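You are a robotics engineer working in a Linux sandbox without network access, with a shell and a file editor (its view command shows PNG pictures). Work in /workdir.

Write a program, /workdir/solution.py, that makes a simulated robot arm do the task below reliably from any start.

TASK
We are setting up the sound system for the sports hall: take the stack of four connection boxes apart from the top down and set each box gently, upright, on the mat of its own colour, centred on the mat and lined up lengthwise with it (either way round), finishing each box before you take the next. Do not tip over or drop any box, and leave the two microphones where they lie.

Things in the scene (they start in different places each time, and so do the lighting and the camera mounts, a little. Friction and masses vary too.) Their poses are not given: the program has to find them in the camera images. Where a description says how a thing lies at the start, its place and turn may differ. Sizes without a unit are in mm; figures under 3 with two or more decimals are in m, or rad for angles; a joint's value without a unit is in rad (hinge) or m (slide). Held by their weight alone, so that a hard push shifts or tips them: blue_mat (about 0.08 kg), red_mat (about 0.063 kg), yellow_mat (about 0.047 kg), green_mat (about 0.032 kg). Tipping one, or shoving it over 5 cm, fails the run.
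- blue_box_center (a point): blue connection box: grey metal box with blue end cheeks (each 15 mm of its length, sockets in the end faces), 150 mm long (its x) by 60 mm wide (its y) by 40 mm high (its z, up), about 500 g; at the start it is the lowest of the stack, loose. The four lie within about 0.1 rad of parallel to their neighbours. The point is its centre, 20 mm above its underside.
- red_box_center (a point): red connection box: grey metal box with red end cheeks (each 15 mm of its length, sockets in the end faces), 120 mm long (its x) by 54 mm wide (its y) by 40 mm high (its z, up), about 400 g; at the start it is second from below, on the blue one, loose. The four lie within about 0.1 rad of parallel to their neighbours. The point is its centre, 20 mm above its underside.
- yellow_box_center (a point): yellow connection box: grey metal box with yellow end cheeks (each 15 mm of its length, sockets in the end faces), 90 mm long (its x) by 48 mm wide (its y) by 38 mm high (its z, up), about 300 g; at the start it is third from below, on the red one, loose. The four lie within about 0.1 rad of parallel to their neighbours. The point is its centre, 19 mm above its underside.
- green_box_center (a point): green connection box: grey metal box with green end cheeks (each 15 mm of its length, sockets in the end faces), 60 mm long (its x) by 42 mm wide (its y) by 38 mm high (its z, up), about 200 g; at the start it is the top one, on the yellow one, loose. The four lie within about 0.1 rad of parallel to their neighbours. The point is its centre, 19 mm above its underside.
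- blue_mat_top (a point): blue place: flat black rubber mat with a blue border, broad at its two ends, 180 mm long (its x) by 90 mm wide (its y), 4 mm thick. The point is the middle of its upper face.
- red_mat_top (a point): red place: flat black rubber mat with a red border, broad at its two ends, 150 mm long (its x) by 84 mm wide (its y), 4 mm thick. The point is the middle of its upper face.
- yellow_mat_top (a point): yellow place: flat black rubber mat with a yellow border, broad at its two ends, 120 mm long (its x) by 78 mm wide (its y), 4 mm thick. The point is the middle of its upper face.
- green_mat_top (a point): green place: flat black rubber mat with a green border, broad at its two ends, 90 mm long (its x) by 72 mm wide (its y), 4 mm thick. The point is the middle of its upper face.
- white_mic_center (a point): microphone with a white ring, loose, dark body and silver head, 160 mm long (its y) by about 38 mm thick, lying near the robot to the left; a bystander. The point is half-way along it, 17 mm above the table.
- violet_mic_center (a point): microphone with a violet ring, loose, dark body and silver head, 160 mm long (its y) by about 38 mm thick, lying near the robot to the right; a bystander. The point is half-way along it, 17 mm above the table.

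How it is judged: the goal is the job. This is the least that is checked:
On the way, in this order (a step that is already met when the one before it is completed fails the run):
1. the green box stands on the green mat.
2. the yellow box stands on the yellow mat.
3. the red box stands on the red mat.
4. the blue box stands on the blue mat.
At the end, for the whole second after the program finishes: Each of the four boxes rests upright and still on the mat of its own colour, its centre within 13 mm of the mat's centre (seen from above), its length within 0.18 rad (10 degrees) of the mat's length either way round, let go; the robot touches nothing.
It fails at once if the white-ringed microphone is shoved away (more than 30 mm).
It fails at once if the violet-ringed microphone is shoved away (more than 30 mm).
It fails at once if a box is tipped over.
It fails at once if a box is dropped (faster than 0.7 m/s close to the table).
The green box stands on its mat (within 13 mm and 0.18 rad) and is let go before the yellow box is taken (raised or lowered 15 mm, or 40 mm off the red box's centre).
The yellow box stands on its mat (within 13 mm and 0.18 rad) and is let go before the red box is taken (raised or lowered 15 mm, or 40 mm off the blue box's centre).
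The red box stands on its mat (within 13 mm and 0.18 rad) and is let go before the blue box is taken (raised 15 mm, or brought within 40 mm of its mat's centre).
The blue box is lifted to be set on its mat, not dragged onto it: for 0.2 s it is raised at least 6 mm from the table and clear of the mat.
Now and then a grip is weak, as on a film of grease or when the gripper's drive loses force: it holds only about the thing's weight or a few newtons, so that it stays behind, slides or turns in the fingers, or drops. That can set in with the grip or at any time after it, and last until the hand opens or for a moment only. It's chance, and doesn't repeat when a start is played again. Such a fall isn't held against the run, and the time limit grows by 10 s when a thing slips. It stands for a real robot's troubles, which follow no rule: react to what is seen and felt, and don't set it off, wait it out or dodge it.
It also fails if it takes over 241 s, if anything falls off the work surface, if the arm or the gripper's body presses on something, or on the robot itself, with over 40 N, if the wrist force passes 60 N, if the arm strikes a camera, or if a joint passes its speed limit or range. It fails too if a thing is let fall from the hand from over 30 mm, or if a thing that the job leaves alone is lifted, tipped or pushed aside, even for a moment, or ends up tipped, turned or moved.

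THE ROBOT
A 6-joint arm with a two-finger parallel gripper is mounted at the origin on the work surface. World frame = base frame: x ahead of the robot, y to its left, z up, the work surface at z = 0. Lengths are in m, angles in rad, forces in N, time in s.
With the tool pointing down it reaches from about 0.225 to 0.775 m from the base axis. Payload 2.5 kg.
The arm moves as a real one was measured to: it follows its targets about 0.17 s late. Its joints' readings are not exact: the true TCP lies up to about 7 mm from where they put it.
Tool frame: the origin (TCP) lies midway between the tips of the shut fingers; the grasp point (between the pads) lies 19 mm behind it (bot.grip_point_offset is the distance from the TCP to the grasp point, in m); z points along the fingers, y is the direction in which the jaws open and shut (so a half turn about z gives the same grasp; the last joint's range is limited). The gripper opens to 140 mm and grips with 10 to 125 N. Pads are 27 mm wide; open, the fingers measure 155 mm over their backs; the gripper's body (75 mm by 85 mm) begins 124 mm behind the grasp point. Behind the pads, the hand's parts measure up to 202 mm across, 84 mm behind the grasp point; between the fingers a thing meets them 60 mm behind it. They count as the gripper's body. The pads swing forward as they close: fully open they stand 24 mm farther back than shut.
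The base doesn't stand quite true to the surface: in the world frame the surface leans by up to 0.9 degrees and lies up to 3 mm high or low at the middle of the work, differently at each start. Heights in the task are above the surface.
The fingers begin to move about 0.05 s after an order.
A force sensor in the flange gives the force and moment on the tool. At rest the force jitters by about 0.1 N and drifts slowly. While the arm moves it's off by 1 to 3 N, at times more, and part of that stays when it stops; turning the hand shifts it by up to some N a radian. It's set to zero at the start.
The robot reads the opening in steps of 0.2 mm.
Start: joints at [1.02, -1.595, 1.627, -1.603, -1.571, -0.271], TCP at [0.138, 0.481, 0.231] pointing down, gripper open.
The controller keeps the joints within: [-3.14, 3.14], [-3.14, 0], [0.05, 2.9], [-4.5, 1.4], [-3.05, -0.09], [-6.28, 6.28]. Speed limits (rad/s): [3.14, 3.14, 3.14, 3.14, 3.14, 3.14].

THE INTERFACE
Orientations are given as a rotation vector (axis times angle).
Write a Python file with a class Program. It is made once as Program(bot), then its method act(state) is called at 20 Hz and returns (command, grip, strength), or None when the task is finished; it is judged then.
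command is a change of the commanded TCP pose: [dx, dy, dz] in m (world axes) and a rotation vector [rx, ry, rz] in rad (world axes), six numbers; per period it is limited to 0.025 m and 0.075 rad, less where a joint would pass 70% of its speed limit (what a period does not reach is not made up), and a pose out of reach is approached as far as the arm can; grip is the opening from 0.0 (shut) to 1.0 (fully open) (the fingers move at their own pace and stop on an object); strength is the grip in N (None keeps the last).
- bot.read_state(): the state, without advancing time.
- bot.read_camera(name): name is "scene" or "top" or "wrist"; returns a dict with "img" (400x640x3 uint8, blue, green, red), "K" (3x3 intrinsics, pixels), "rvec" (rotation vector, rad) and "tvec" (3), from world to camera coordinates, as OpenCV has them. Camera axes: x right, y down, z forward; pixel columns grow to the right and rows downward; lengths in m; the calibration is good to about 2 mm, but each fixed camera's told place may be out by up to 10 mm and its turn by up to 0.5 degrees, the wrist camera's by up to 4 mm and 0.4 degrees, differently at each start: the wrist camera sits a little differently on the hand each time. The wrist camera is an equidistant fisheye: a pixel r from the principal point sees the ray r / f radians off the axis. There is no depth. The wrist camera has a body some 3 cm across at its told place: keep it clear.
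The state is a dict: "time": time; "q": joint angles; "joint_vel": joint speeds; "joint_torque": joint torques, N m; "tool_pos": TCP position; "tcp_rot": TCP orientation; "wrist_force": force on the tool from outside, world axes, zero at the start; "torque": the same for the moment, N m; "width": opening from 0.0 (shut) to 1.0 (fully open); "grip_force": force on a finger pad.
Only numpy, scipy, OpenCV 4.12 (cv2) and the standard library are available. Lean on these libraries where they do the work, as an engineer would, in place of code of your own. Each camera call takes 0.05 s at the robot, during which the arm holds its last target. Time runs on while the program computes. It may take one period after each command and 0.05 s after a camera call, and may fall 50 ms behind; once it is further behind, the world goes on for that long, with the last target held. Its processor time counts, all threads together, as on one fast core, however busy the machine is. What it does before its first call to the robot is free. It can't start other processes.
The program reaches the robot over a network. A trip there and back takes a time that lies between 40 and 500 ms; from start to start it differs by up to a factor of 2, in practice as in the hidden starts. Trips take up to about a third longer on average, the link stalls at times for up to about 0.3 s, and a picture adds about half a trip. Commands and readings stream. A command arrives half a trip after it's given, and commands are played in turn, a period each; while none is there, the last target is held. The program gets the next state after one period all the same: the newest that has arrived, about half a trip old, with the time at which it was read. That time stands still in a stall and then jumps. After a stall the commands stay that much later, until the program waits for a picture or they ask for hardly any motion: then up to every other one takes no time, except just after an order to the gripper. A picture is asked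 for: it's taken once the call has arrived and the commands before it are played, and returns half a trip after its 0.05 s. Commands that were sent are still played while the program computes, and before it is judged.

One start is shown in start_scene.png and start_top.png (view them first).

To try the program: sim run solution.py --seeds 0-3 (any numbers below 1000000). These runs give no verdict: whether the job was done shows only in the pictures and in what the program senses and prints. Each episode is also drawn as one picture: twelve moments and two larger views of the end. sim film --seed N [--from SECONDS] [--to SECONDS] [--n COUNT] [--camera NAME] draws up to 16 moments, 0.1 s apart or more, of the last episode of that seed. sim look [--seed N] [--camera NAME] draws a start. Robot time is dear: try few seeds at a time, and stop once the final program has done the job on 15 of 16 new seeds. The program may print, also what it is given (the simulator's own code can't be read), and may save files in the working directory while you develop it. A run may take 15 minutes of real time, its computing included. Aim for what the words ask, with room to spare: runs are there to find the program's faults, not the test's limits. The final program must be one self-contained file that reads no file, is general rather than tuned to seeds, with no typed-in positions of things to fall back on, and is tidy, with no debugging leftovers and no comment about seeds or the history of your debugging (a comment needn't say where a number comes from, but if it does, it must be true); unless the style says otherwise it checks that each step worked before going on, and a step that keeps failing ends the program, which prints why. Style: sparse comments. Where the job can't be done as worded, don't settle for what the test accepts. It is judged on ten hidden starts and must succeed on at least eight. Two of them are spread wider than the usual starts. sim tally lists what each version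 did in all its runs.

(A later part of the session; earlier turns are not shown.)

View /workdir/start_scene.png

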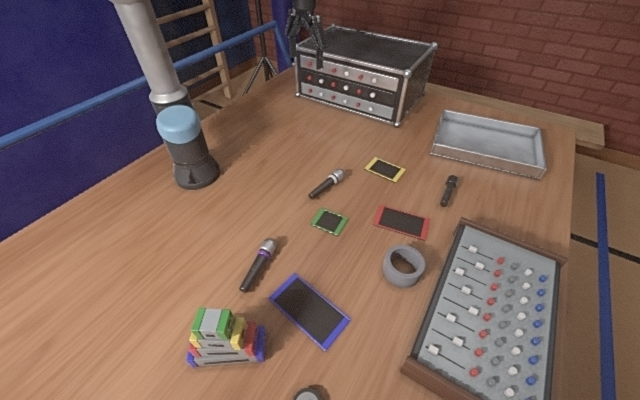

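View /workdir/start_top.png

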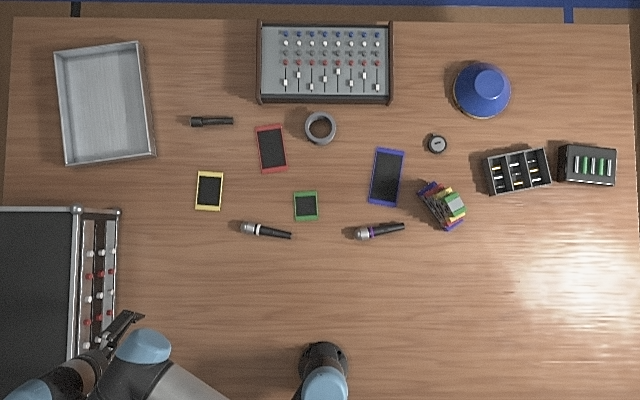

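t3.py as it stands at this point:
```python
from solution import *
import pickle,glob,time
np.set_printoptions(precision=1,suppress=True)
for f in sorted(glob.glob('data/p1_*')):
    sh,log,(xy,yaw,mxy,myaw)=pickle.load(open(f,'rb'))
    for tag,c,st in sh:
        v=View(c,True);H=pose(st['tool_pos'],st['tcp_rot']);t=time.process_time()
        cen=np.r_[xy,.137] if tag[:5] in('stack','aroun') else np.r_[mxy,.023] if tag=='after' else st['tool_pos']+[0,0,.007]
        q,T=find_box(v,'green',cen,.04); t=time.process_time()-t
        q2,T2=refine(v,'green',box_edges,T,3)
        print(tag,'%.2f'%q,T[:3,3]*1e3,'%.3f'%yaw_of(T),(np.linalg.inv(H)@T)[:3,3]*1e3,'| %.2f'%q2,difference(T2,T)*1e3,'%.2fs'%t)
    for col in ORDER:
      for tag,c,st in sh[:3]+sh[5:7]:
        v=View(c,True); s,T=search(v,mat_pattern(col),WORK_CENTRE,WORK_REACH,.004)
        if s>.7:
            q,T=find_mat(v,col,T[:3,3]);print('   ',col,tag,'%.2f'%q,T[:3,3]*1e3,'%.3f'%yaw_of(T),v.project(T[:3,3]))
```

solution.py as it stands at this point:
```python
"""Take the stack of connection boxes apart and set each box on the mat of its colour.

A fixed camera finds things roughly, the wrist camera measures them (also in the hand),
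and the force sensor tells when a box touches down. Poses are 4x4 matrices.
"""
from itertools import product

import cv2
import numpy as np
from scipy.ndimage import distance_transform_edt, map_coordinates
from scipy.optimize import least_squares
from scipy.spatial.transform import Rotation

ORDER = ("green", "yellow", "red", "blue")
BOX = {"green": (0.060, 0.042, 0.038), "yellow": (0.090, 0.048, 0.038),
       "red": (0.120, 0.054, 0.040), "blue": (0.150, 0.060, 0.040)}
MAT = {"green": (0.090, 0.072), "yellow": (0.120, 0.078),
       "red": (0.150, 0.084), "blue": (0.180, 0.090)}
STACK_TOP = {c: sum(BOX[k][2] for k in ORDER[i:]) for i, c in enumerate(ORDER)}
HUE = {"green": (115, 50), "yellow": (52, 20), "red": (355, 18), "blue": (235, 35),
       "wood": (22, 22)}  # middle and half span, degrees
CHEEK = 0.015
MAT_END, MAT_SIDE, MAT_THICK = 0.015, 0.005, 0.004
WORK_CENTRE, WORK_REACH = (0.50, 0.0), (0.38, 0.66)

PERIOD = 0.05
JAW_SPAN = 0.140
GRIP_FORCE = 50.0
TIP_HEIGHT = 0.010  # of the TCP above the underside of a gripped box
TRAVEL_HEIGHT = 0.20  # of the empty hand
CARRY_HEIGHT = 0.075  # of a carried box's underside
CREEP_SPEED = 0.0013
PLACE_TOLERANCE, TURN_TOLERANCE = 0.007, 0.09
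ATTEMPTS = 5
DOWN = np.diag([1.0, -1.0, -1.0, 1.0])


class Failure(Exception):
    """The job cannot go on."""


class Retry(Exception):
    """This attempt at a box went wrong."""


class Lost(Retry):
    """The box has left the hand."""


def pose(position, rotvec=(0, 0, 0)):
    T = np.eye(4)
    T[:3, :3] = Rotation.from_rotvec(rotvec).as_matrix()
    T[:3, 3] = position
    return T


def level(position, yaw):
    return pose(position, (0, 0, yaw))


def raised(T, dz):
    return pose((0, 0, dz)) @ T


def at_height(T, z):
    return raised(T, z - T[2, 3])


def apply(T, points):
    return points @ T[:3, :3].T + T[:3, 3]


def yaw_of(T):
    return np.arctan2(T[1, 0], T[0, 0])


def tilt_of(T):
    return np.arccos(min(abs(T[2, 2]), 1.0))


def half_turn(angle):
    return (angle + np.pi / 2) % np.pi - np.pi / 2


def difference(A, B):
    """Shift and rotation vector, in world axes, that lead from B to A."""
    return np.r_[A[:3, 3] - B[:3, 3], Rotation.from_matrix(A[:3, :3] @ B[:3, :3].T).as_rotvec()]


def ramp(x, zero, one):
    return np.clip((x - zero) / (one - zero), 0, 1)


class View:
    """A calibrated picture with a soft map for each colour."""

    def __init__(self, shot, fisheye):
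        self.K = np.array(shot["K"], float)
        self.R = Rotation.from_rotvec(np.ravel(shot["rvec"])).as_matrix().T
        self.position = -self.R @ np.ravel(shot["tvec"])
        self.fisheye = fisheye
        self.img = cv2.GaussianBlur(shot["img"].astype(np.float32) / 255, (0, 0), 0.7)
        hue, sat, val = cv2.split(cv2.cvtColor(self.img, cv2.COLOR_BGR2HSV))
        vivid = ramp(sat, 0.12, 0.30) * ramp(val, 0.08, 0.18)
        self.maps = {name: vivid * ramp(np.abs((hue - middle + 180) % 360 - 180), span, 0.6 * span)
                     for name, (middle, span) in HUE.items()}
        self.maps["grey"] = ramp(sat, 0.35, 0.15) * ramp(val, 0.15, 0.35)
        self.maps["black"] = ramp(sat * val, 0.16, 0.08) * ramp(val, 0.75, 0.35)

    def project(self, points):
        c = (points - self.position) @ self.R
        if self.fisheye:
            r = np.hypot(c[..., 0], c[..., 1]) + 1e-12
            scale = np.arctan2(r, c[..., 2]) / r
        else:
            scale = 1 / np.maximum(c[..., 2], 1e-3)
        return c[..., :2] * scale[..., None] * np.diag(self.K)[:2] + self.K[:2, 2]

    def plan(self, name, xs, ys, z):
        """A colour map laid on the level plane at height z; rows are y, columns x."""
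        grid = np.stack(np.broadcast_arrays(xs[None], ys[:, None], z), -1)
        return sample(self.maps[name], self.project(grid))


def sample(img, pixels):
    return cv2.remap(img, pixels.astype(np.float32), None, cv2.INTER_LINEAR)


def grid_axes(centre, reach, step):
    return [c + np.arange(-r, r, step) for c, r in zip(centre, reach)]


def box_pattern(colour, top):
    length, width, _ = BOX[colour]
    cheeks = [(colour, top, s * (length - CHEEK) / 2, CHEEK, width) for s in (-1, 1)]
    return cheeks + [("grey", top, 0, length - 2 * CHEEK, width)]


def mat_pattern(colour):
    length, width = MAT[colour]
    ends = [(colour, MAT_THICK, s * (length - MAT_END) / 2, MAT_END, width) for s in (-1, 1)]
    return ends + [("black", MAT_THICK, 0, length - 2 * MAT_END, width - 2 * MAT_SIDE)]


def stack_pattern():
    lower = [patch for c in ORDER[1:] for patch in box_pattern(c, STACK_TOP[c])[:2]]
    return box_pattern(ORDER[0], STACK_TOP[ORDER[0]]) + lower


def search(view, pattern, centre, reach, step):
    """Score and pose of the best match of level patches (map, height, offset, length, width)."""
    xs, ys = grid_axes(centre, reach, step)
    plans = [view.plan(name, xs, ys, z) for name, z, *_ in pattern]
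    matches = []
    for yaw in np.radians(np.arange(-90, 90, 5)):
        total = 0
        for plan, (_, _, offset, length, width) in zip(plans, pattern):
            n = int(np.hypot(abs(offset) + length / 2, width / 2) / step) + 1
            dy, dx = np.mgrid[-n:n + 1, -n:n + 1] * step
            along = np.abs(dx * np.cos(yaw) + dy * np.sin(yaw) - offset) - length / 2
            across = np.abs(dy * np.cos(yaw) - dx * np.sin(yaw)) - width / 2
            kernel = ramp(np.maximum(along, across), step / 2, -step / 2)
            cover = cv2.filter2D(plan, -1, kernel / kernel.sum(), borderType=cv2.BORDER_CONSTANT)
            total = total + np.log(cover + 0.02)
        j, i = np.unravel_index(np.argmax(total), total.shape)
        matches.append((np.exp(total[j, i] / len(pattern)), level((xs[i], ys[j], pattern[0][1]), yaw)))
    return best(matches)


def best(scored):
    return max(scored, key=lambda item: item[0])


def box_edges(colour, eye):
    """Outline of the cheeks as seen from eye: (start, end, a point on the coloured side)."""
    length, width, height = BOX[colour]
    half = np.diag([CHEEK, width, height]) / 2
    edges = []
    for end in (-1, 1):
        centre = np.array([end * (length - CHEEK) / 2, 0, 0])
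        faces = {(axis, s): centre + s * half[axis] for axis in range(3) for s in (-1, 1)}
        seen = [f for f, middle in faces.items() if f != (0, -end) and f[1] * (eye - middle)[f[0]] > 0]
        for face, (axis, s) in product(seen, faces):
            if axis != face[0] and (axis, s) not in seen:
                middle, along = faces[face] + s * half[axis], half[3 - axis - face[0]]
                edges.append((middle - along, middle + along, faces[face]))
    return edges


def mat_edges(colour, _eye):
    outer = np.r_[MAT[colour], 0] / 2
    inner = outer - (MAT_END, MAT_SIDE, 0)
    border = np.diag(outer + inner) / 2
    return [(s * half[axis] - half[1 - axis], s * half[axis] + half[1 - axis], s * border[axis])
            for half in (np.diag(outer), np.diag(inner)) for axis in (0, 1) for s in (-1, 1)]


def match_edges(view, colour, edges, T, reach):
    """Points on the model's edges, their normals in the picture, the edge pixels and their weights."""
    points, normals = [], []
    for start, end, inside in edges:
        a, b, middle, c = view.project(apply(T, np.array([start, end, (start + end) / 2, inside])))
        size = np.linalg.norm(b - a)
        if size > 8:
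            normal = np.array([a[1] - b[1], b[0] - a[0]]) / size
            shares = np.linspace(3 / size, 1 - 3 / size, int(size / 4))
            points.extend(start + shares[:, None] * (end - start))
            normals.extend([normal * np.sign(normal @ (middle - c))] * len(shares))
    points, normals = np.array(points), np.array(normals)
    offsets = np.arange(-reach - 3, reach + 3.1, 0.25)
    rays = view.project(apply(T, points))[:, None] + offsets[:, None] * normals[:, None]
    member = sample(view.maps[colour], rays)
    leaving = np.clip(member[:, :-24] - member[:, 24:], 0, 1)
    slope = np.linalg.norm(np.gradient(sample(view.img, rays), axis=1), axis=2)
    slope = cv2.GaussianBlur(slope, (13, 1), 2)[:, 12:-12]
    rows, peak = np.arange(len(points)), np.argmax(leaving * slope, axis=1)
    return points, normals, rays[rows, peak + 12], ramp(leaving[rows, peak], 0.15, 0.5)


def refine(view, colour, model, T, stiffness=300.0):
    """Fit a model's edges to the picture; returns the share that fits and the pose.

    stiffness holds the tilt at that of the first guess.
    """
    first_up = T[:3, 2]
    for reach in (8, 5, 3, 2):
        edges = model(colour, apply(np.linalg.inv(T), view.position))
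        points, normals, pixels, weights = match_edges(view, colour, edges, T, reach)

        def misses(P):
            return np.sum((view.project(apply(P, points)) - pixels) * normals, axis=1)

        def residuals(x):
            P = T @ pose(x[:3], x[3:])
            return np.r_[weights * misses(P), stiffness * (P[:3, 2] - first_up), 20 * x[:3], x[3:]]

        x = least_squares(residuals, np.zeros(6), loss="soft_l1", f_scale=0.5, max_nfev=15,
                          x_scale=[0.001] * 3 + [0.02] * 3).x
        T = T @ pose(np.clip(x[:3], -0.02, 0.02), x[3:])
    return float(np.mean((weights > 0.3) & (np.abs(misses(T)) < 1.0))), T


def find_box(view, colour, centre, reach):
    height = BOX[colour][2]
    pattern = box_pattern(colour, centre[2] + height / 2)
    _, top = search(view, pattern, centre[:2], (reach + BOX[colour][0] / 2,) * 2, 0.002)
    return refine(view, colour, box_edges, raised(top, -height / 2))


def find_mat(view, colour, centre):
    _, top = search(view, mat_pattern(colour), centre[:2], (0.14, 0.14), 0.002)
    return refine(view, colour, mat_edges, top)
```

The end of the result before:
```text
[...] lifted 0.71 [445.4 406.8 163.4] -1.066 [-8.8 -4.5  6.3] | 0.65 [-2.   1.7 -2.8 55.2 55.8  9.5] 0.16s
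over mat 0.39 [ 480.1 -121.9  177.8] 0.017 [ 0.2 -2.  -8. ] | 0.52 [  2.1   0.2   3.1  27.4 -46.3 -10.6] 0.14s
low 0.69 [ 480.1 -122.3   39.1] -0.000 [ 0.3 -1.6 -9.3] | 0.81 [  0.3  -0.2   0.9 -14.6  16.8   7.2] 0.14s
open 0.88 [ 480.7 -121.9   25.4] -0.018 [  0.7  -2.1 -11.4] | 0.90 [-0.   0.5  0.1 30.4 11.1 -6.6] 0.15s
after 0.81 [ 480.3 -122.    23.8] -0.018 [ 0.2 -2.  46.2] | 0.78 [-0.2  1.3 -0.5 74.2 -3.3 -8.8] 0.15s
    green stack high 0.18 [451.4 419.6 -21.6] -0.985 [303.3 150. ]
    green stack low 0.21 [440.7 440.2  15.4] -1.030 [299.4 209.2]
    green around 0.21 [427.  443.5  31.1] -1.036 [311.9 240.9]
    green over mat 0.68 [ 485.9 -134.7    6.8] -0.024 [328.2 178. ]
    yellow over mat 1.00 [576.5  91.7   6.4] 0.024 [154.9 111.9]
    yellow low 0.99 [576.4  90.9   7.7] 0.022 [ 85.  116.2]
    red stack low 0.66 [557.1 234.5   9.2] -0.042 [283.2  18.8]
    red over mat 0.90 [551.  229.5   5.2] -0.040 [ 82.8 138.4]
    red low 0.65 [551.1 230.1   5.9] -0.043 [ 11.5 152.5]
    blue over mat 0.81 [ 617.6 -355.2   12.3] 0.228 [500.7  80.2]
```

```bash
cd /workdir; cat > draw.py <<'E'
from solution import *
def draw(c,v,col,model,T,half=70,S=450):
    e=model(col,apply(np.linalg.inv(T),v.position)); p,n,px,w=match_edges(v,col,e,T,3)
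    o=np.round(v.project(T[:3,3]))-half; k=S/(2*half)
    im=cv2.warpAffine(c['img'],np.array([[k,0,-k*o[0]],[0,k,-k*o[1]]]),(S,S),flags=cv2.INTER_CUBIC)
    for a,b,ww in zip(v.project(apply(T,p)),px,w):
        cv2.circle(im,tuple(np.round((a-o)*k).astype(int)),2,(255,0,255),-1)
        if ww>.3: cv2.circle(im,tuple(np.round((b-o)*k).astype(int)),1,(255,255,255),-1)
    return im
def sheet(ims,n,name='m.png'):
    ims=ims+[ims[0]*0]*(-len(ims)%n); cv2.imwrite(name,np.vstack([np.hstack(ims[i:i+n]) for i in range(0,len(ims),n)]))
E
cat > t4.py <<'E'
from draw import *
import pickle,glob
ims=[]
for f in sorted(glob.glob('data/p1_*')):
    sh,log,(xy,yaw,mxy,myaw)=pickle.load(open(f,'rb'))
    for tag,c,st in [sh[i] for i in (0,1,4,8)]:
        v=View(c,True)
        cen=np.r_[xy,.137] if tag[:5] in('stack','aroun') else np.r_[mxy,.023] if tag=='after' else st['tool_pos']+[0,0,.007]
        q,T=find_box(v,'green',cen,.04); ims.append(draw(c,v,'green',box_edges,T))
for i in (0,1,4,8):
    v=View(sh[i][1],True); ims.append(cv2.resize(cv2.cvtColor((v.maps['green']*255).astype('u1'),8)[120:300,230:410],(450,450)))
sheet(ims,4)
E
python3 t4.py
```

View /workdir/m.png

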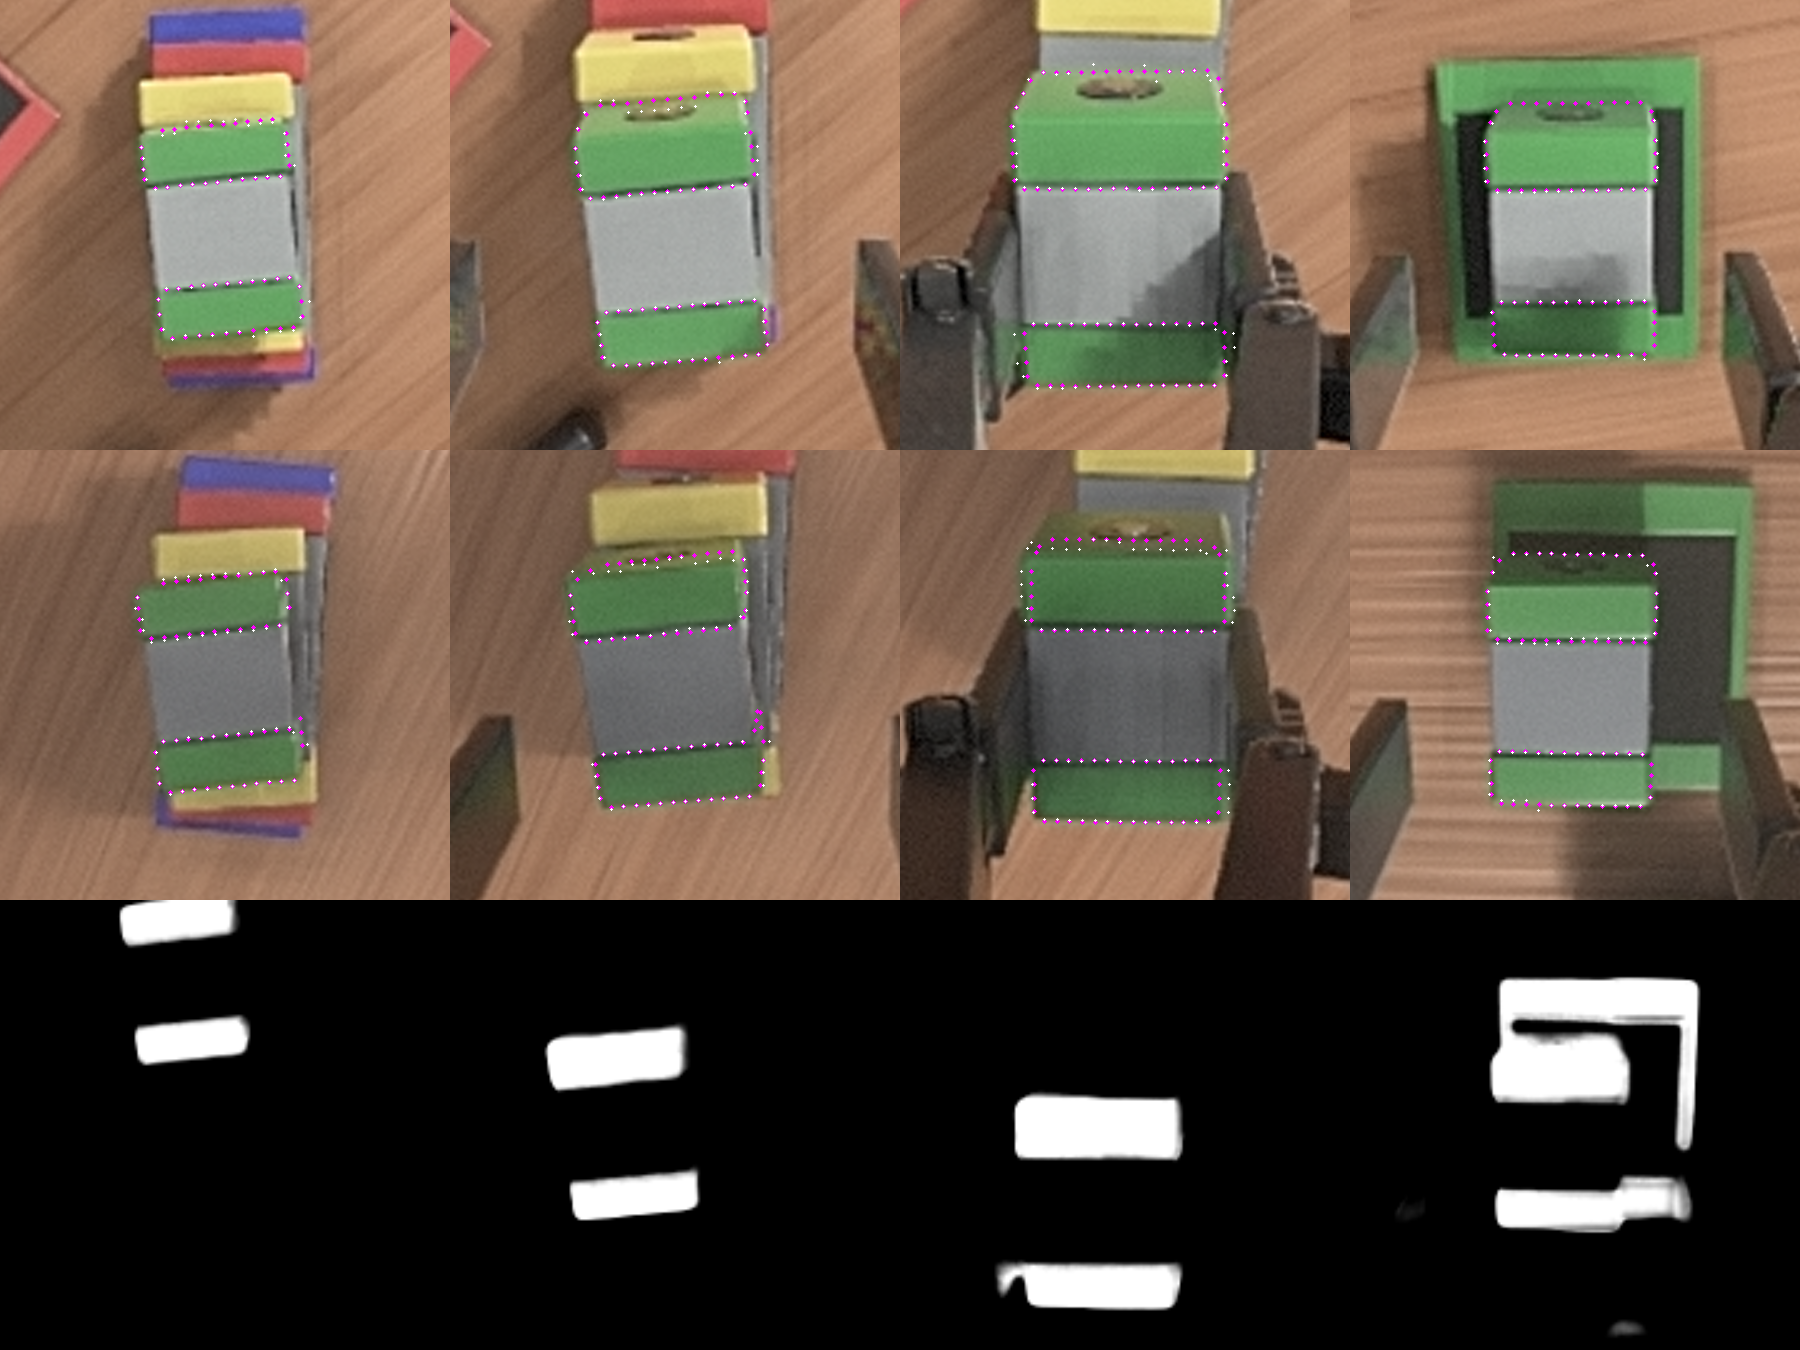

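```bash
cd /workdir; python3 - <<'E'
s=open('solution.py').read()
a=s.index('def box_edges'); b=s.index('def refine')
s=s[:a]+'''def box_edges(colour, eye):
    """Edges of the cheeks' upper faces: (start, end, a point on the coloured side, crease).

    At a crease the eye sees the same cheek on both sides of the edge.
    """
    length, width, height = BOX[colour]
    half = np.diag([CHEEK, width, 0]) / 2
    edges = []
    for end, axis, s in product((-1, 1), (0, 1), (-1, 1)):
        centre = np.array([end * (length - CHEEK) / 2, 0, height / 2])
        middle = centre + s * half[axis]
        crease = (axis, s) != (0, -end) and s * (eye - middle)[axis] > 0.004
        edges.append((middle - half[1 - axis], middle + half[1 - axis], centre, crease))
    return edges


def mat_edges(colour, _eye):
    outer = np.r_[MAT[colour], 0] / 2
    inner = outer - (MAT_END, MAT_SIDE, 0)
    border = np.diag(outer + inner) / 2
    return [(s * half[axis] - half[1 - axis], s * half[axis] + half[1 - axis], s * border[axis], False)
            for half, axis, s in product((np.diag(outer), np.diag(inner)), (0, 1), (-1, 1))]


def match_edges(view, colour, edges, T, reach):
    """Points on the model's edges, their normals in the picture, the edge pixels and their weights."""
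    rows = []
    for start, end, inside, crease in edges:
        a, b, middle, c = view.project(apply(T, np.array([start, end, (start + end) / 2, inside])))
        size = max(np.linalg.norm(b - a), 6)
        normal = np.array([a[1] - b[1], b[0] - a[0]]) / size
        rows += [(start + share * (end - start), normal * np.sign(normal @ (middle - c)), crease)
                 for share in np.linspace(2 / size, 1 - 2 / size, int(size / 3))]
    points, normals, creases = map(np.array, zip(*rows))
    offsets = np.arange(-reach - 3, reach + 3.1, 0.25)
    rays = view.project(apply(T, points))[:, None] + offsets[:, None] * normals[:, None]
    member = sample(view.maps[colour], rays)
    leaving = np.clip(member[:, :-24] - member[:, 24:] * ~creases[:, None], 0, 1)
    slope = np.linalg.norm(np.gradient(sample(view.img, rays), axis=1), axis=2)
    response = leaving * cv2.GaussianBlur(slope, (13, 1), 2)[:, 12:-12]
    each, peak = np.arange(len(points)), np.argmax(response, axis=1)
    weights = ramp(leaving[each, peak], 0.15, 0.5)
    weights[creases] *= ramp(response[each, peak], 0.006, 0.025)[creases] * (reach <= 3)
    return points, normals, rays[each, peak + 12], weights


'''+s[b:]
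s+='''

def route(start, goal, clutter, radius):
    """A smooth line from start to goal that passes over as few of the clutter points as it can."""
    u = np.linspace(0, 1, 60)[:, None]
    span = goal - start
    side = np.array([-span[1], span[0]])
    tree = KDTree(clutter)
    options = []
    for a, b in product(np.linspace(-0.45, 0.45, 13), repeat=2):
        line = start + u * span + 3 * u * (1 - u) * ((1 - u) * a + u * b) * side
        reach = np.linalg.norm(line, axis=1)
        outside = ramp(reach, 0.32, 0.25) + ramp(reach - max(reach[0], reach[-1]), 0, 0.05)
        exposure = ramp(tree.query(line, distance_upper_bound=radius)[0], radius, 0)
        steps = np.linalg.norm(np.gradient(line, axis=0), axis=1)
        options.append((-steps @ (1 + 8 * exposure + 100 * outside), line))
    return best(options)[1]


def hand_over(T, z):
    return level((*T[:2, 3], z), half_turn(yaw_of(T))) @ DOWN


def footprint(colour, T):
    shares = np.array(list(product(np.linspace(-0.5, 0.5, 9), (-0.5, 0, 0.5), (-0.5,))))
    return apply(T, shares * BOX[colour])


class Program:
    def __init__(self, bot):
        self.bot = bot
        self.state = bot.read_state()
        self.target = self.hand()
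        self.grip = 1.0
        self.mats, self.boxes = {}, {}
        self.clutter = None
        self.camera_offset = None
        self.side_error = None  # how far to one side of the jaws' middle the camera sees a held box
        self.height_error = None  # how much higher than seen the last box touched down
        self.fell = False
        self.steps = self.run()

    def act(self, state):
        self.state = state
        try:
            return next(self.steps), self.grip, GRIP_FORCE
        except StopIteration:
            print("All four boxes stand on their mats.")
        except Failure as why:
            print(f"Stopped: {why}")
        return None

    def run(self):
        yield from self.survey()
        for colour in ORDER:
            yield from self.deliver(colour)
        if self.fell:  # a falling box may have knocked a finished one
            for colour in ORDER[:-1]:
                yield from self.deliver(colour)
        yield from self.settle()

    # Motion

    def hand(self):
        return pose(self.state["tool_pos"], self.state["tcp_rot"])

    def opening(self):
        return self.state["width"] * JAW_SPAN

    def step_to(self, T):
        command, self.target = difference(T, self.target), T
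        return command

    def wait(self, seconds):
        for _ in range(round(seconds / PERIOD)):
            yield np.zeros(6)

    def move(self, goal, speed=0.4, via=()):
        line = np.vstack([self.target[:3, 3], *via, goal[:3, 3]])
        way = np.r_[0, np.cumsum(np.linalg.norm(np.diff(line, axis=0), axis=1) + 1e-9)]
        turn, start = difference(goal, self.target)[3:], pose(-line[0]) @ self.target
        seconds = max(1.5 * way[-1] / speed, 1.5 * np.linalg.norm(turn) / 0.9, np.sqrt(5 * way[-1]))
        for u in np.linspace(0, 1, int(seconds / PERIOD) + 2)[1:]:
            share = u * u * (3 - 2 * u)
            position = [np.interp(share * way[-1], way, column) for column in line.T]
            yield self.step_to(pose(position, share * turn) @ start)

    def settle(self):
        """Wait until the arm has arrived, and make up what it has left out."""
        goal = self.target
        for _ in range(3):
            for _ in range(50):
                error = np.abs(difference(goal, self.hand()))
                if error[:3].max() < 0.0012 and error[3:].max() < 0.005:
                    return
                yield np.zeros(6)
            self.target = self.hand()
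            yield from self.move(goal, 0.05)
        raise Failure("the arm does not reach its target")

    def travel(self, goal):
        height = max(goal[2, 3], self.free_height())
        if self.target[2, 3] < self.free_height():
            yield from self.move(at_height(self.target, self.free_height()))
        yield from self.move(at_height(goal, height))

    def free_height(self):
        return max(0.12, *(T[2, 3] + 0.05 for T in self.boxes.values()))

    def open_to(self, opening):
        self.grip = opening / JAW_SPAN
        for _ in range(60):
            yield np.zeros(6)
            if abs(self.opening() - opening) < 0.002:
                return
        raise Failure("the gripper does not open")

    def creep(self, depth, speed, threshold):
        """Go down until the hand is pushed up; returns the height at which it was, or None."""
        forces = []
        for _ in range(6):
            yield np.zeros(6)
            forces.append(self.state["wrist_force"][2])
        floor, last_time = self.target[2, 3] - depth, None
        while self.target[2, 3] > floor:
            fresh, last_time = self.state["time"] != last_time, self.state["time"]
            yield self.step_to(raised(self.target, -speed * PERIOD * fresh))
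            forces.append(self.state["wrist_force"][2])
            if min(forces[-2:]) - np.median(forces[:-2]) > threshold:
                height = self.state["tool_pos"][2]
                yield self.step_to(at_height(self.target, height))
                return height
        return None

    # Seeing

    def view(self, name):
        return View(self.bot.read_camera(name), fisheye=name == "wrist")

    def look_down_on(self, T, height):
        goal = hand_over(T, max(height, self.free_height())) @ pose(-self.camera_offset * (1, 1, 0))
        yield from self.travel(goal)
        yield from self.settle()
        return self.view("wrist")

    def spot(self, pattern, camera):
        return search(camera, pattern, WORK_CENTRE, WORK_REACH, 0.004)

    def survey(self):
        self.camera_offset = apply(np.linalg.inv(self.hand()), self.view("wrist").position)
        top, scene = self.view("top"), self.view("scene")
        score, stack = best(self.spot(stack_pattern(), camera) for camera in (top, scene))
        if score < 0.12:
            raise Failure("the stack is not to be seen")
        self.boxes = {c: at_height(stack, STACK_TOP[c] - BOX[c][2] / 2) for c in ORDER}
        for colour in ORDER:
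            match = self.spot(mat_pattern(colour), top)
            if match[0] < 0.55:
                match = best([match, self.spot(mat_pattern(colour), scene)])
            if match[0] < 0.25:
                raise Failure(f"the {colour} mat is not to be seen")
            self.mats[colour] = match[1]
        self.map_clutter(top)
        for colour in sorted(ORDER, key=lambda c: -self.mats[c][1, 3]):
            yield from self.measure_mat(colour)

    def map_clutter(self, top):
        """Note the places that show neither bare table nor a mat nor the stack."""
        xs, ys = grid_axes(WORK_CENTRE, WORK_REACH, 0.005)
        points = np.stack(np.broadcast_arrays(xs[None], ys[:, None], 0.0), -1)
        covered = top.plan("wood", xs, ys, 0.01) < 0.4
        for T, size in [(self.mats[c], MAT[c]) for c in ORDER] + [(self.boxes["blue"], MAT["blue"])]:
            local = np.abs(apply(np.linalg.inv(T), points)[..., :2])
            covered &= np.any(local > np.array(size) / 2 + 0.008, axis=-1)
        covered = cv2.morphologyEx(covered.astype(np.uint8), cv2.MORPH_OPEN, np.ones((3, 3)))
        self.clutter = points[covered > 0]

    def measure_mat(self, colour):
        for height in (0.0, TRAVEL_HEIGHT + 0.04):
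            view = yield from self.look_down_on(self.mats[colour], height)
            quality, mat = find_mat(view, colour, self.mats[colour][:3, 3])
            if quality > 0.5 and abs(mat[2, 3]) < 0.03:
                self.mats[colour] = level(mat[:3, 3], half_turn(yaw_of(mat)))
                return
        raise Failure(f"the {colour} mat cannot be measured")

    def measure_box(self, colour):
        guess = self.boxes[colour]
        for _ in range(3):
            view = yield from self.look_down_on(guess, 0.0)
            quality, box = find_box(view, colour, guess[:3, 3], 0.05)
            if quality < 0.5:
                guess = yield from self.seek_box(colour)
            elif np.linalg.norm(difference(box, guess)[:2]) > 0.02:
                guess = box
            else:
                self.note_box(colour, level(box[:3, 3], half_turn(yaw_of(box))))
                return
        raise Failure(f"the {colour} box is not to be seen standing upright")

    def note_box(self, colour, box):
        shift = difference(box, self.boxes[colour])[:3]
        for other, T in self.boxes.items():
            if np.linalg.norm(difference(box, T)[:2]) < 0.03 and np.linalg.norm(shift) < 0.03:
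                self.boxes[other] = pose(shift) @ T
        self.boxes[colour] = box

    def seek_box(self, colour):
        yield from self.move(at_height(self.target, TRAVEL_HEIGHT + 0.04))
        yield from self.open_to(JAW_SPAN)
        yield from self.settle()
        height = BOX[colour][2]
        views = [self.view(name) for name in ("wrist", "top", "scene")]
        _, top = best(self.spot(box_pattern(colour, height), view) for view in views)
        return raised(top, -height / 2)

    def in_hand(self, colour, expected):
        """Where the box sits in the hand."""
        yield from self.settle()
        self.check_grip(colour)
        view, guess = self.view("wrist"), self.target @ expected
        match = refine(view, colour, box_edges, guess)
        if match[0] < 0.6:
            slips = [raised(guess, -drop) @ pose((0, 0, 0), (0, pitch, 0))
                     for drop, pitch in product((0, 0.01, 0.02), (0, -0.25, 0.25, -0.5, 0.5))]
            other = best(refine(view, colour, box_edges, T, 5.0) for T in slips)
            match = other if other[0] > match[0] + 0.1 else match
        held = np.linalg.inv(self.target) @ match[1]
        if match[0] < 0.35:
            raise Lost("it is not to be seen in the hand")
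        return held

    # Handling

    def check_grip(self, colour):
        if self.opening() < BOX[colour][1] - 0.007:
            raise Lost("it slipped out of the fingers")

    def holding(self, colour, steps):
        for command in steps:
            yield command
            self.check_grip(colour)

    def on_mat(self, colour):
        box, mat = self.boxes[colour], self.mats[colour]
        return (np.linalg.norm(difference(box, mat)[:2]) < PLACE_TOLERANCE
                and abs(half_turn(yaw_of(box) - yaw_of(mat))) < TURN_TOLERANCE)

    def deliver(self, colour):
        yield from self.measure_box(colour)
        for _ in range(ATTEMPTS):
            if self.on_mat(colour):
                return
            try:
                held = yield from self.pick(colour)
                yield from self.carry(colour, held)
                yield from self.set_down(colour, held, raised(self.mats[colour], BOX[colour][2] / 2))
            except Retry as why:
                print(f"{self.state['time']:.0f} s: trying the {colour} box again, {why}.")
                self.fell |= isinstance(why, Lost)
            yield from self.measure_box(colour)
        if not self.on_mat(colour):
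            raise Failure(f"the {colour} box is not on its mat after {ATTEMPTS} attempts")

    def pick(self, colour):
        _, width, height = BOX[colour]
        box = self.boxes[colour]
        grasp = hand_over(box, box[2, 3] - height / 2 + TIP_HEIGHT) @ pose((0, -(self.side_error or 0), 0))
        self.grip = (width + (0.030 if self.side_error is None else 0.018)) / JAW_SPAN
        yield from self.travel(grasp)
        yield from self.open_to(self.grip * JAW_SPAN)
        yield from self.move(grasp, 0.12)
        yield from self.settle()
        self.grip = 0.0
        for _ in range(30):
            yield np.zeros(6)
            if self.state["grip_force"] > 0.8 * GRIP_FORCE:
                break
        if abs(self.opening() - width) > 0.006:
            yield from self.open_to(width + 0.018)
            raise Retry("the fingers did not close on its sides")
        expected = np.linalg.inv(grasp) @ box
        yield from self.holding(colour, self.move(raised(grasp, 0.018), 0.04))
        held = yield from self.in_hand(colour, expected)
        if held[2, 3] - expected[2, 3] > 0.008 or tilt_of(held) > 0.12:
            yield from self.set_down(colour, held, box)
            raise Retry("it slid in the fingers")
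        self.side_error = held[1, 3]
        return held

    def carry(self, colour, held):
        length, _, height = BOX[colour]
        start, mat = self.target @ held, self.mats[colour]
        others = {c: footprint(c, T) for c, T in self.boxes.items() if c != colour}
        line = route(start[:2, 3], mat[:2, 3], np.vstack([self.clutter, *others.values()])[:, :2], length / 2 + 0.025)
        underside = np.full(len(line), mat[2, 3] + CARRY_HEIGHT)
        for other, points in others.items():
            gap = KDTree(points[:, :2]).query(line)[0] - length / 2
            underside = np.maximum(underside, points[0, 2] + BOX[other][2] + 0.018 - np.maximum(gap - 0.035, 0))
        goal = at_height(mat, underside[-1] + height / 2) @ np.linalg.inv(held)
        via = np.c_[line, underside + height / 2] + self.target[:3, 3] - start[:3, 3]
        yield from self.holding(colour, self.move(at_height(self.target, max(via[0, 2], self.target[2, 3])), 0.15))
        for command in self.holding(colour, self.move(goal, 0.25, via[1:-1])):
            self.boxes[colour] = at_height(self.hand() @ held, height / 2)
            yield command

    def set_down(self, colour, held, seat):
        hover = raised(seat, 0.022) @ np.linalg.inv(held)
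        if hover[2, 3] < self.target[2, 3]:
            yield from self.holding(colour, self.move(hover, 0.12))
        seen = yield from self.in_hand(colour, held)
        seated = seat @ np.linalg.inv(seen)
        gap = 0.008 if self.height_error is None else 0.005 + self.height_error
        yield from self.holding(colour, self.move(raised(seated, gap), 0.04))
        yield from self.settle()
        self.check_grip(colour)
        touch = yield from self.creep(0.016, CREEP_SPEED, 2.5)
        if touch is not None:
            self.height_error = np.clip(touch - seated[2, 3], -0.004, 0.004)
        self.boxes[colour] = seat
        yield from self.open_to(BOX[colour][1] + 0.016)
'''
s=s.replace("from scipy.ndimage import distance_transform_edt, map_coordinates\n","").replace("from scipy.spatial.transform","from scipy.spatial import KDTree\nfrom scipy.spatial.transform")
open('solution.py','w').write(s)
E
python3 t3.py | grep -v '^  '
cat > dbg_tail.py <<'E'

import pickle
_P=Program; _refine=refine; FITS=[]
def refine(view,colour,model,T,stiffness=300.):
    r=_refine(view,colour,model,T,stiffness); FITS.append((view.n,colour,model.__name__,T,stiffness,r)); return r
class Program(_P):
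    def __init__(s,bot):
        np.set_printoptions(precision=1,suppress=True); s.log=[];s.shots=[]; FITS.clear(); super().__init__(bot)
    def say(s,*a): print('%.1f'%s.state['time'],*a)
    def view(s,name):
        c=s.bot.read_camera(name); v=View(c,name=='wrist'); v.n=len(s.shots); s.shots.append((name,c,s.state,s.target)); return v
    def act(s,st):
        try: r=super().act(st)
        except Exception:
            import traceback; print(traceback.format_exc()); r=None
        s.log.append((st,s.target[:3,3],s.grip))
        if r is None:
            i=int(s.shots[1][1]['img'].sum())%100000; print('id',i)
            pickle.dump((s.shots,s.log,FITS),open('data/r_%d.pkl'%i,'wb'))
        return r
    def in_hand(s,c,e):
        h=yield from super().in_hand(c,e); s.say(' held q%.2f'%FITS[-1][-1][0],h[:3,3]*1e3,'tilt %.2f'%tilt_of(h),'MULTI'*(FITS[-1][4]<100)); return h
    def measure_box(s,c,*a):
        r=yield from super().measure_box(c,*a); b=s.boxes[c]; d=difference(b,s.mats[c])
        s.say(c,'q%.2f'%FITS[-1][-1][0],*(('ON MAT',d[[0,1,2,5]]*1e3) if np.linalg.norm(d[:2])<.03 else (b[:3,3]*1e3,'%.2f'%yaw_of(b)))); return r
    def measure_mat(s,c):
        yield from super().measure_mat(c); s.say('mat',c,'q%.2f'%FITS[-1][-1][0],s.mats[c][:3,3]*1e3)
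    def creep(s,*a):
        z=s.target[2,3]; r=yield from super().creep(*a); s.say(' creep',None if r is None else '%.1f mm, z %.1f'%((z-r)*1e3,r*1e3)); return r
E
cat > go.sh <<'E'
cat solution.py dbg_tail.py > dbg.py; sim run dbg.py --seeds $1
E
bash go.sh 0-2
```

```text
stack high 0.83 [475.  106.6 137.7] -0.606 [40.1  1.7 92.3] | 0.90 [ -1.7  -1.3  -0.2 -90.5 104.4   9.4] 0.17s
stack low 0.82 [473.9 106.6 140. ] -0.611 [-0.7  2.4 35. ] | 0.82 [  0.3   0.4  -0.   27.2 -18.3  -5. ] 0.16s
around 0.74 [473.2 106.5 140.2] -0.605 [  0.2   1.7 -10.2] | 0.79 [-1.3  1.4 -2.6 33.2 30.1  0.9] 0.17s
shut 0.69 [473.3 105.8 140.9] -0.602 [  0.6   2.3 -10.7] | 0.72 [-0.9  0.3 -1.4 -3.8 23.9  6. ] 0.17s
lifted 0.67 [473.1 105.7 180.7] -0.601 [  0.7   2.3 -10.9] | 0.71 [-1.3  0.7 -2.2  2.  34.8  8.6] 0.17s
over mat 0.75 [ 536.5 -138.3  181.9] -0.163 [  1.1   2.3 -12.2] | 0.77 [  2.4  -0.3   3.6  -0.7 -49.5  -3.5] 0.18s
low 0.82 [ 536.4 -138.3   41.6] -0.163 [  0.9   2.2 -11.8] | 0.84 [  1.8  -0.3   2.8  -6.3 -37.7  -1.2] 0.19s
open 0.88 [ 536.6 -137.9   25.8] -0.166 [  0.9   1.8 -12.8] | 0.87 [  1.8   0.1   2.7  20.2 -41.4  -7.9] 0.18s
after 0.71 [ 537.4 -138.    26.8] -0.168 [ 1.8  1.7 43.2] | 0.70 [  1.1  -1.    2.2 -36.7 -27.9  10.5] 0.17s
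stack high 0.81 [446.5 396.  141.3] -1.030 [ 49.7 -11.5  88.7] | 0.71 [  0.1  -0.3   0.6 -10.7  -2.8   1.1] 0.14s
stack low 0.78 [446.  397.4 137.5] -1.039 [  8.3 -11.6  37.5] | 0.83 [  1.3  -1.3   3.  -19.3 -70.3 -10.2] 0.14s
around 0.81 [445.1 398.5 136.2] -1.035 [-1.8 -0.  -6.2] | 0.81 [  0.6  -0.8   1.5 -12.  -19.5  -1.8] 0.13s
shut 0.83 [447.1 399.2 135.7] -1.051 [-1.4 -1.9 -5.4] | 0.79 [  1.   -1.9   3.4 -34.1 -19.6  -0.4] 0.10s
lifted 0.82 [447.2 399.4 175. ] -1.039 [-1.4 -2.4 -5.2] | 0.77 [  0.5  -2.2   3.4 -42.4  -6.1  -3.5] 0.10s
over mat 0.60 [ 478.1 -121.6  174.1] 0.022 [-1.8 -2.3 -4.4] | 0.67 [  3.6  -0.1   5.6  25.4 -71.6 -18.2] 0.10s
low 0.69 [ 479.  -122.2   37.4] 0.004 [-0.8 -1.7 -7.5] | 0.70 [  0.9  -0.1   1.3  -1.5 -20.6  -0.5] 0.13s
open 0.69 [ 479.4 -121.7   22.8] -0.023 [-0.6 -2.3 -8.8] | 0.68 [-1.2  0.8 -1.8 40.5 28.5 -6.3] 0.17s
after 0.79 [ 478.9 -121.8   20.6] -0.017 [-1.1 -2.2 49.4] | 0.79 [  0.3   1.1   0.8  65.2  -5.3 -10.8] 0.15s
seed 0: ran (107.27 s, 7.89 s of it while the program computed)
  peaks (forces smoothed over 0.04 s; joint_speed as a share of its limit): {'wrist_N': 53.5, 'joint_speed': 0.44}
  printed:
    7.1 mat blue q0.96 [527.7 451.5  18.9]
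    9.6 mat red q0.86 [613.5 193.1  14.3]
    12.2 mat green q0.93 [ 535.4 -135.9   12.8]
    14.3 mat yellow q0.96 [ 510.8 -329.3   11.2]
    17.2 green q0.87 [475.8 106.2 137.9] -0.61
    21.4  held q0.69 [ -2.2   2.4 -11.7] tilt 0.00 
    25.2  held q0.81 [ -1.5   2.2 -13.4] tilt 0.00 
    37.9  creep 12.9 mm, z 13.4
    46.0 green q0.54 ON MAT [ 1.4  0.6  9.1 -5.2]
    48.3 yellow q0.67 [475.8 107.9 106.8] -0.65
    52.7  held q0.66 [ 14.4   5.9 -36.6] tilt 0.28 MULTI
    59.7  held q0.77 [  3.5   0.7 -10.5] tilt 0.25 
    65.0  creep 0.5 mm, z 97.9
    65 s: trying the yellow box again, it slid in the fingers.
    69.7 yellow q0.66 [475.2 106.6 107. ] -0.64
    74.0  held q0.31 [ 0.6  2.2 -8.9] tilt 0.00 MULTI
    79.6  held q0.64 [  4.7   1.5 -17.3] tilt 0.07 
    85.2  creep -0.1 mm, z 18.8
    Stopped: the yellow box is not to be seen standing upright
    id 17193
seed 1: ran (68.97 s, 7.6 s of it while the program computed)
  peaks (forces smoothed over 0.04 s; joint_speed as a share of its limit): {'wrist_N': 16.55, 'joint_speed': 0.47}
  printed:
    9.3 mat red q0.87 [553.8 232.4   7.7]
    11.7 mat yellow q0.96 [578.4  93.    9.4]
    14.5 mat green q0.87 [ 485.6 -134.7    8.9]
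    17.3 mat blue q0.97 [ 615.3 -358.3   11.3]
    22.2 green q0.85 [446.7 396.5 138.3] -1.03
    27.2  held q0.81 [-2.1 -2.2 -6.8] tilt 0.00 
    33.4  held q0.70 [-2.1 -2.2 -7.8] tilt 0.00 
    46.4  creep 13.1 mm, z 15.0
    Stopped: the green box is not to be seen standing upright
    id 90984
seed 2: ran (60.63 s, 5.54 s of it while the program computed)
  peaks (forces smoothed over 0.04 s; joint_speed as a share of its limit): {'wrist_N': 7.22, 'joint_speed': 0.26}
  printed:
    7.0 mat red q0.84 [450.1 401.3  10. ]
    9.7 mat yellow q0.96 [625.5 179.7  11.4]
    12.0 mat green q0.93 [654.3  62.   10. ]
    14.3 mat blue q0.84 [499.1 -94.3   7.6]
    16.9 green q0.87 [ 502.1 -326.2  132.7] -0.02
    21.5  held q0.73 [-2.6  1.9 -7.5] tilt 0.00 
    26.1  held q0.78 [-3.3  1.1 -5.2] tilt 0.00 
    40.8  creep None
    Stopped: the green box is not to be seen standing upright
    id 49019
seed 0 drawn, picture: /workdir/pics/film_17_0.png
seed 1 drawn, picture: /workdir/pics/film_17_1.png
seed 2 drawn, picture: /workdir/pics/film_17_2.png
3 run
```

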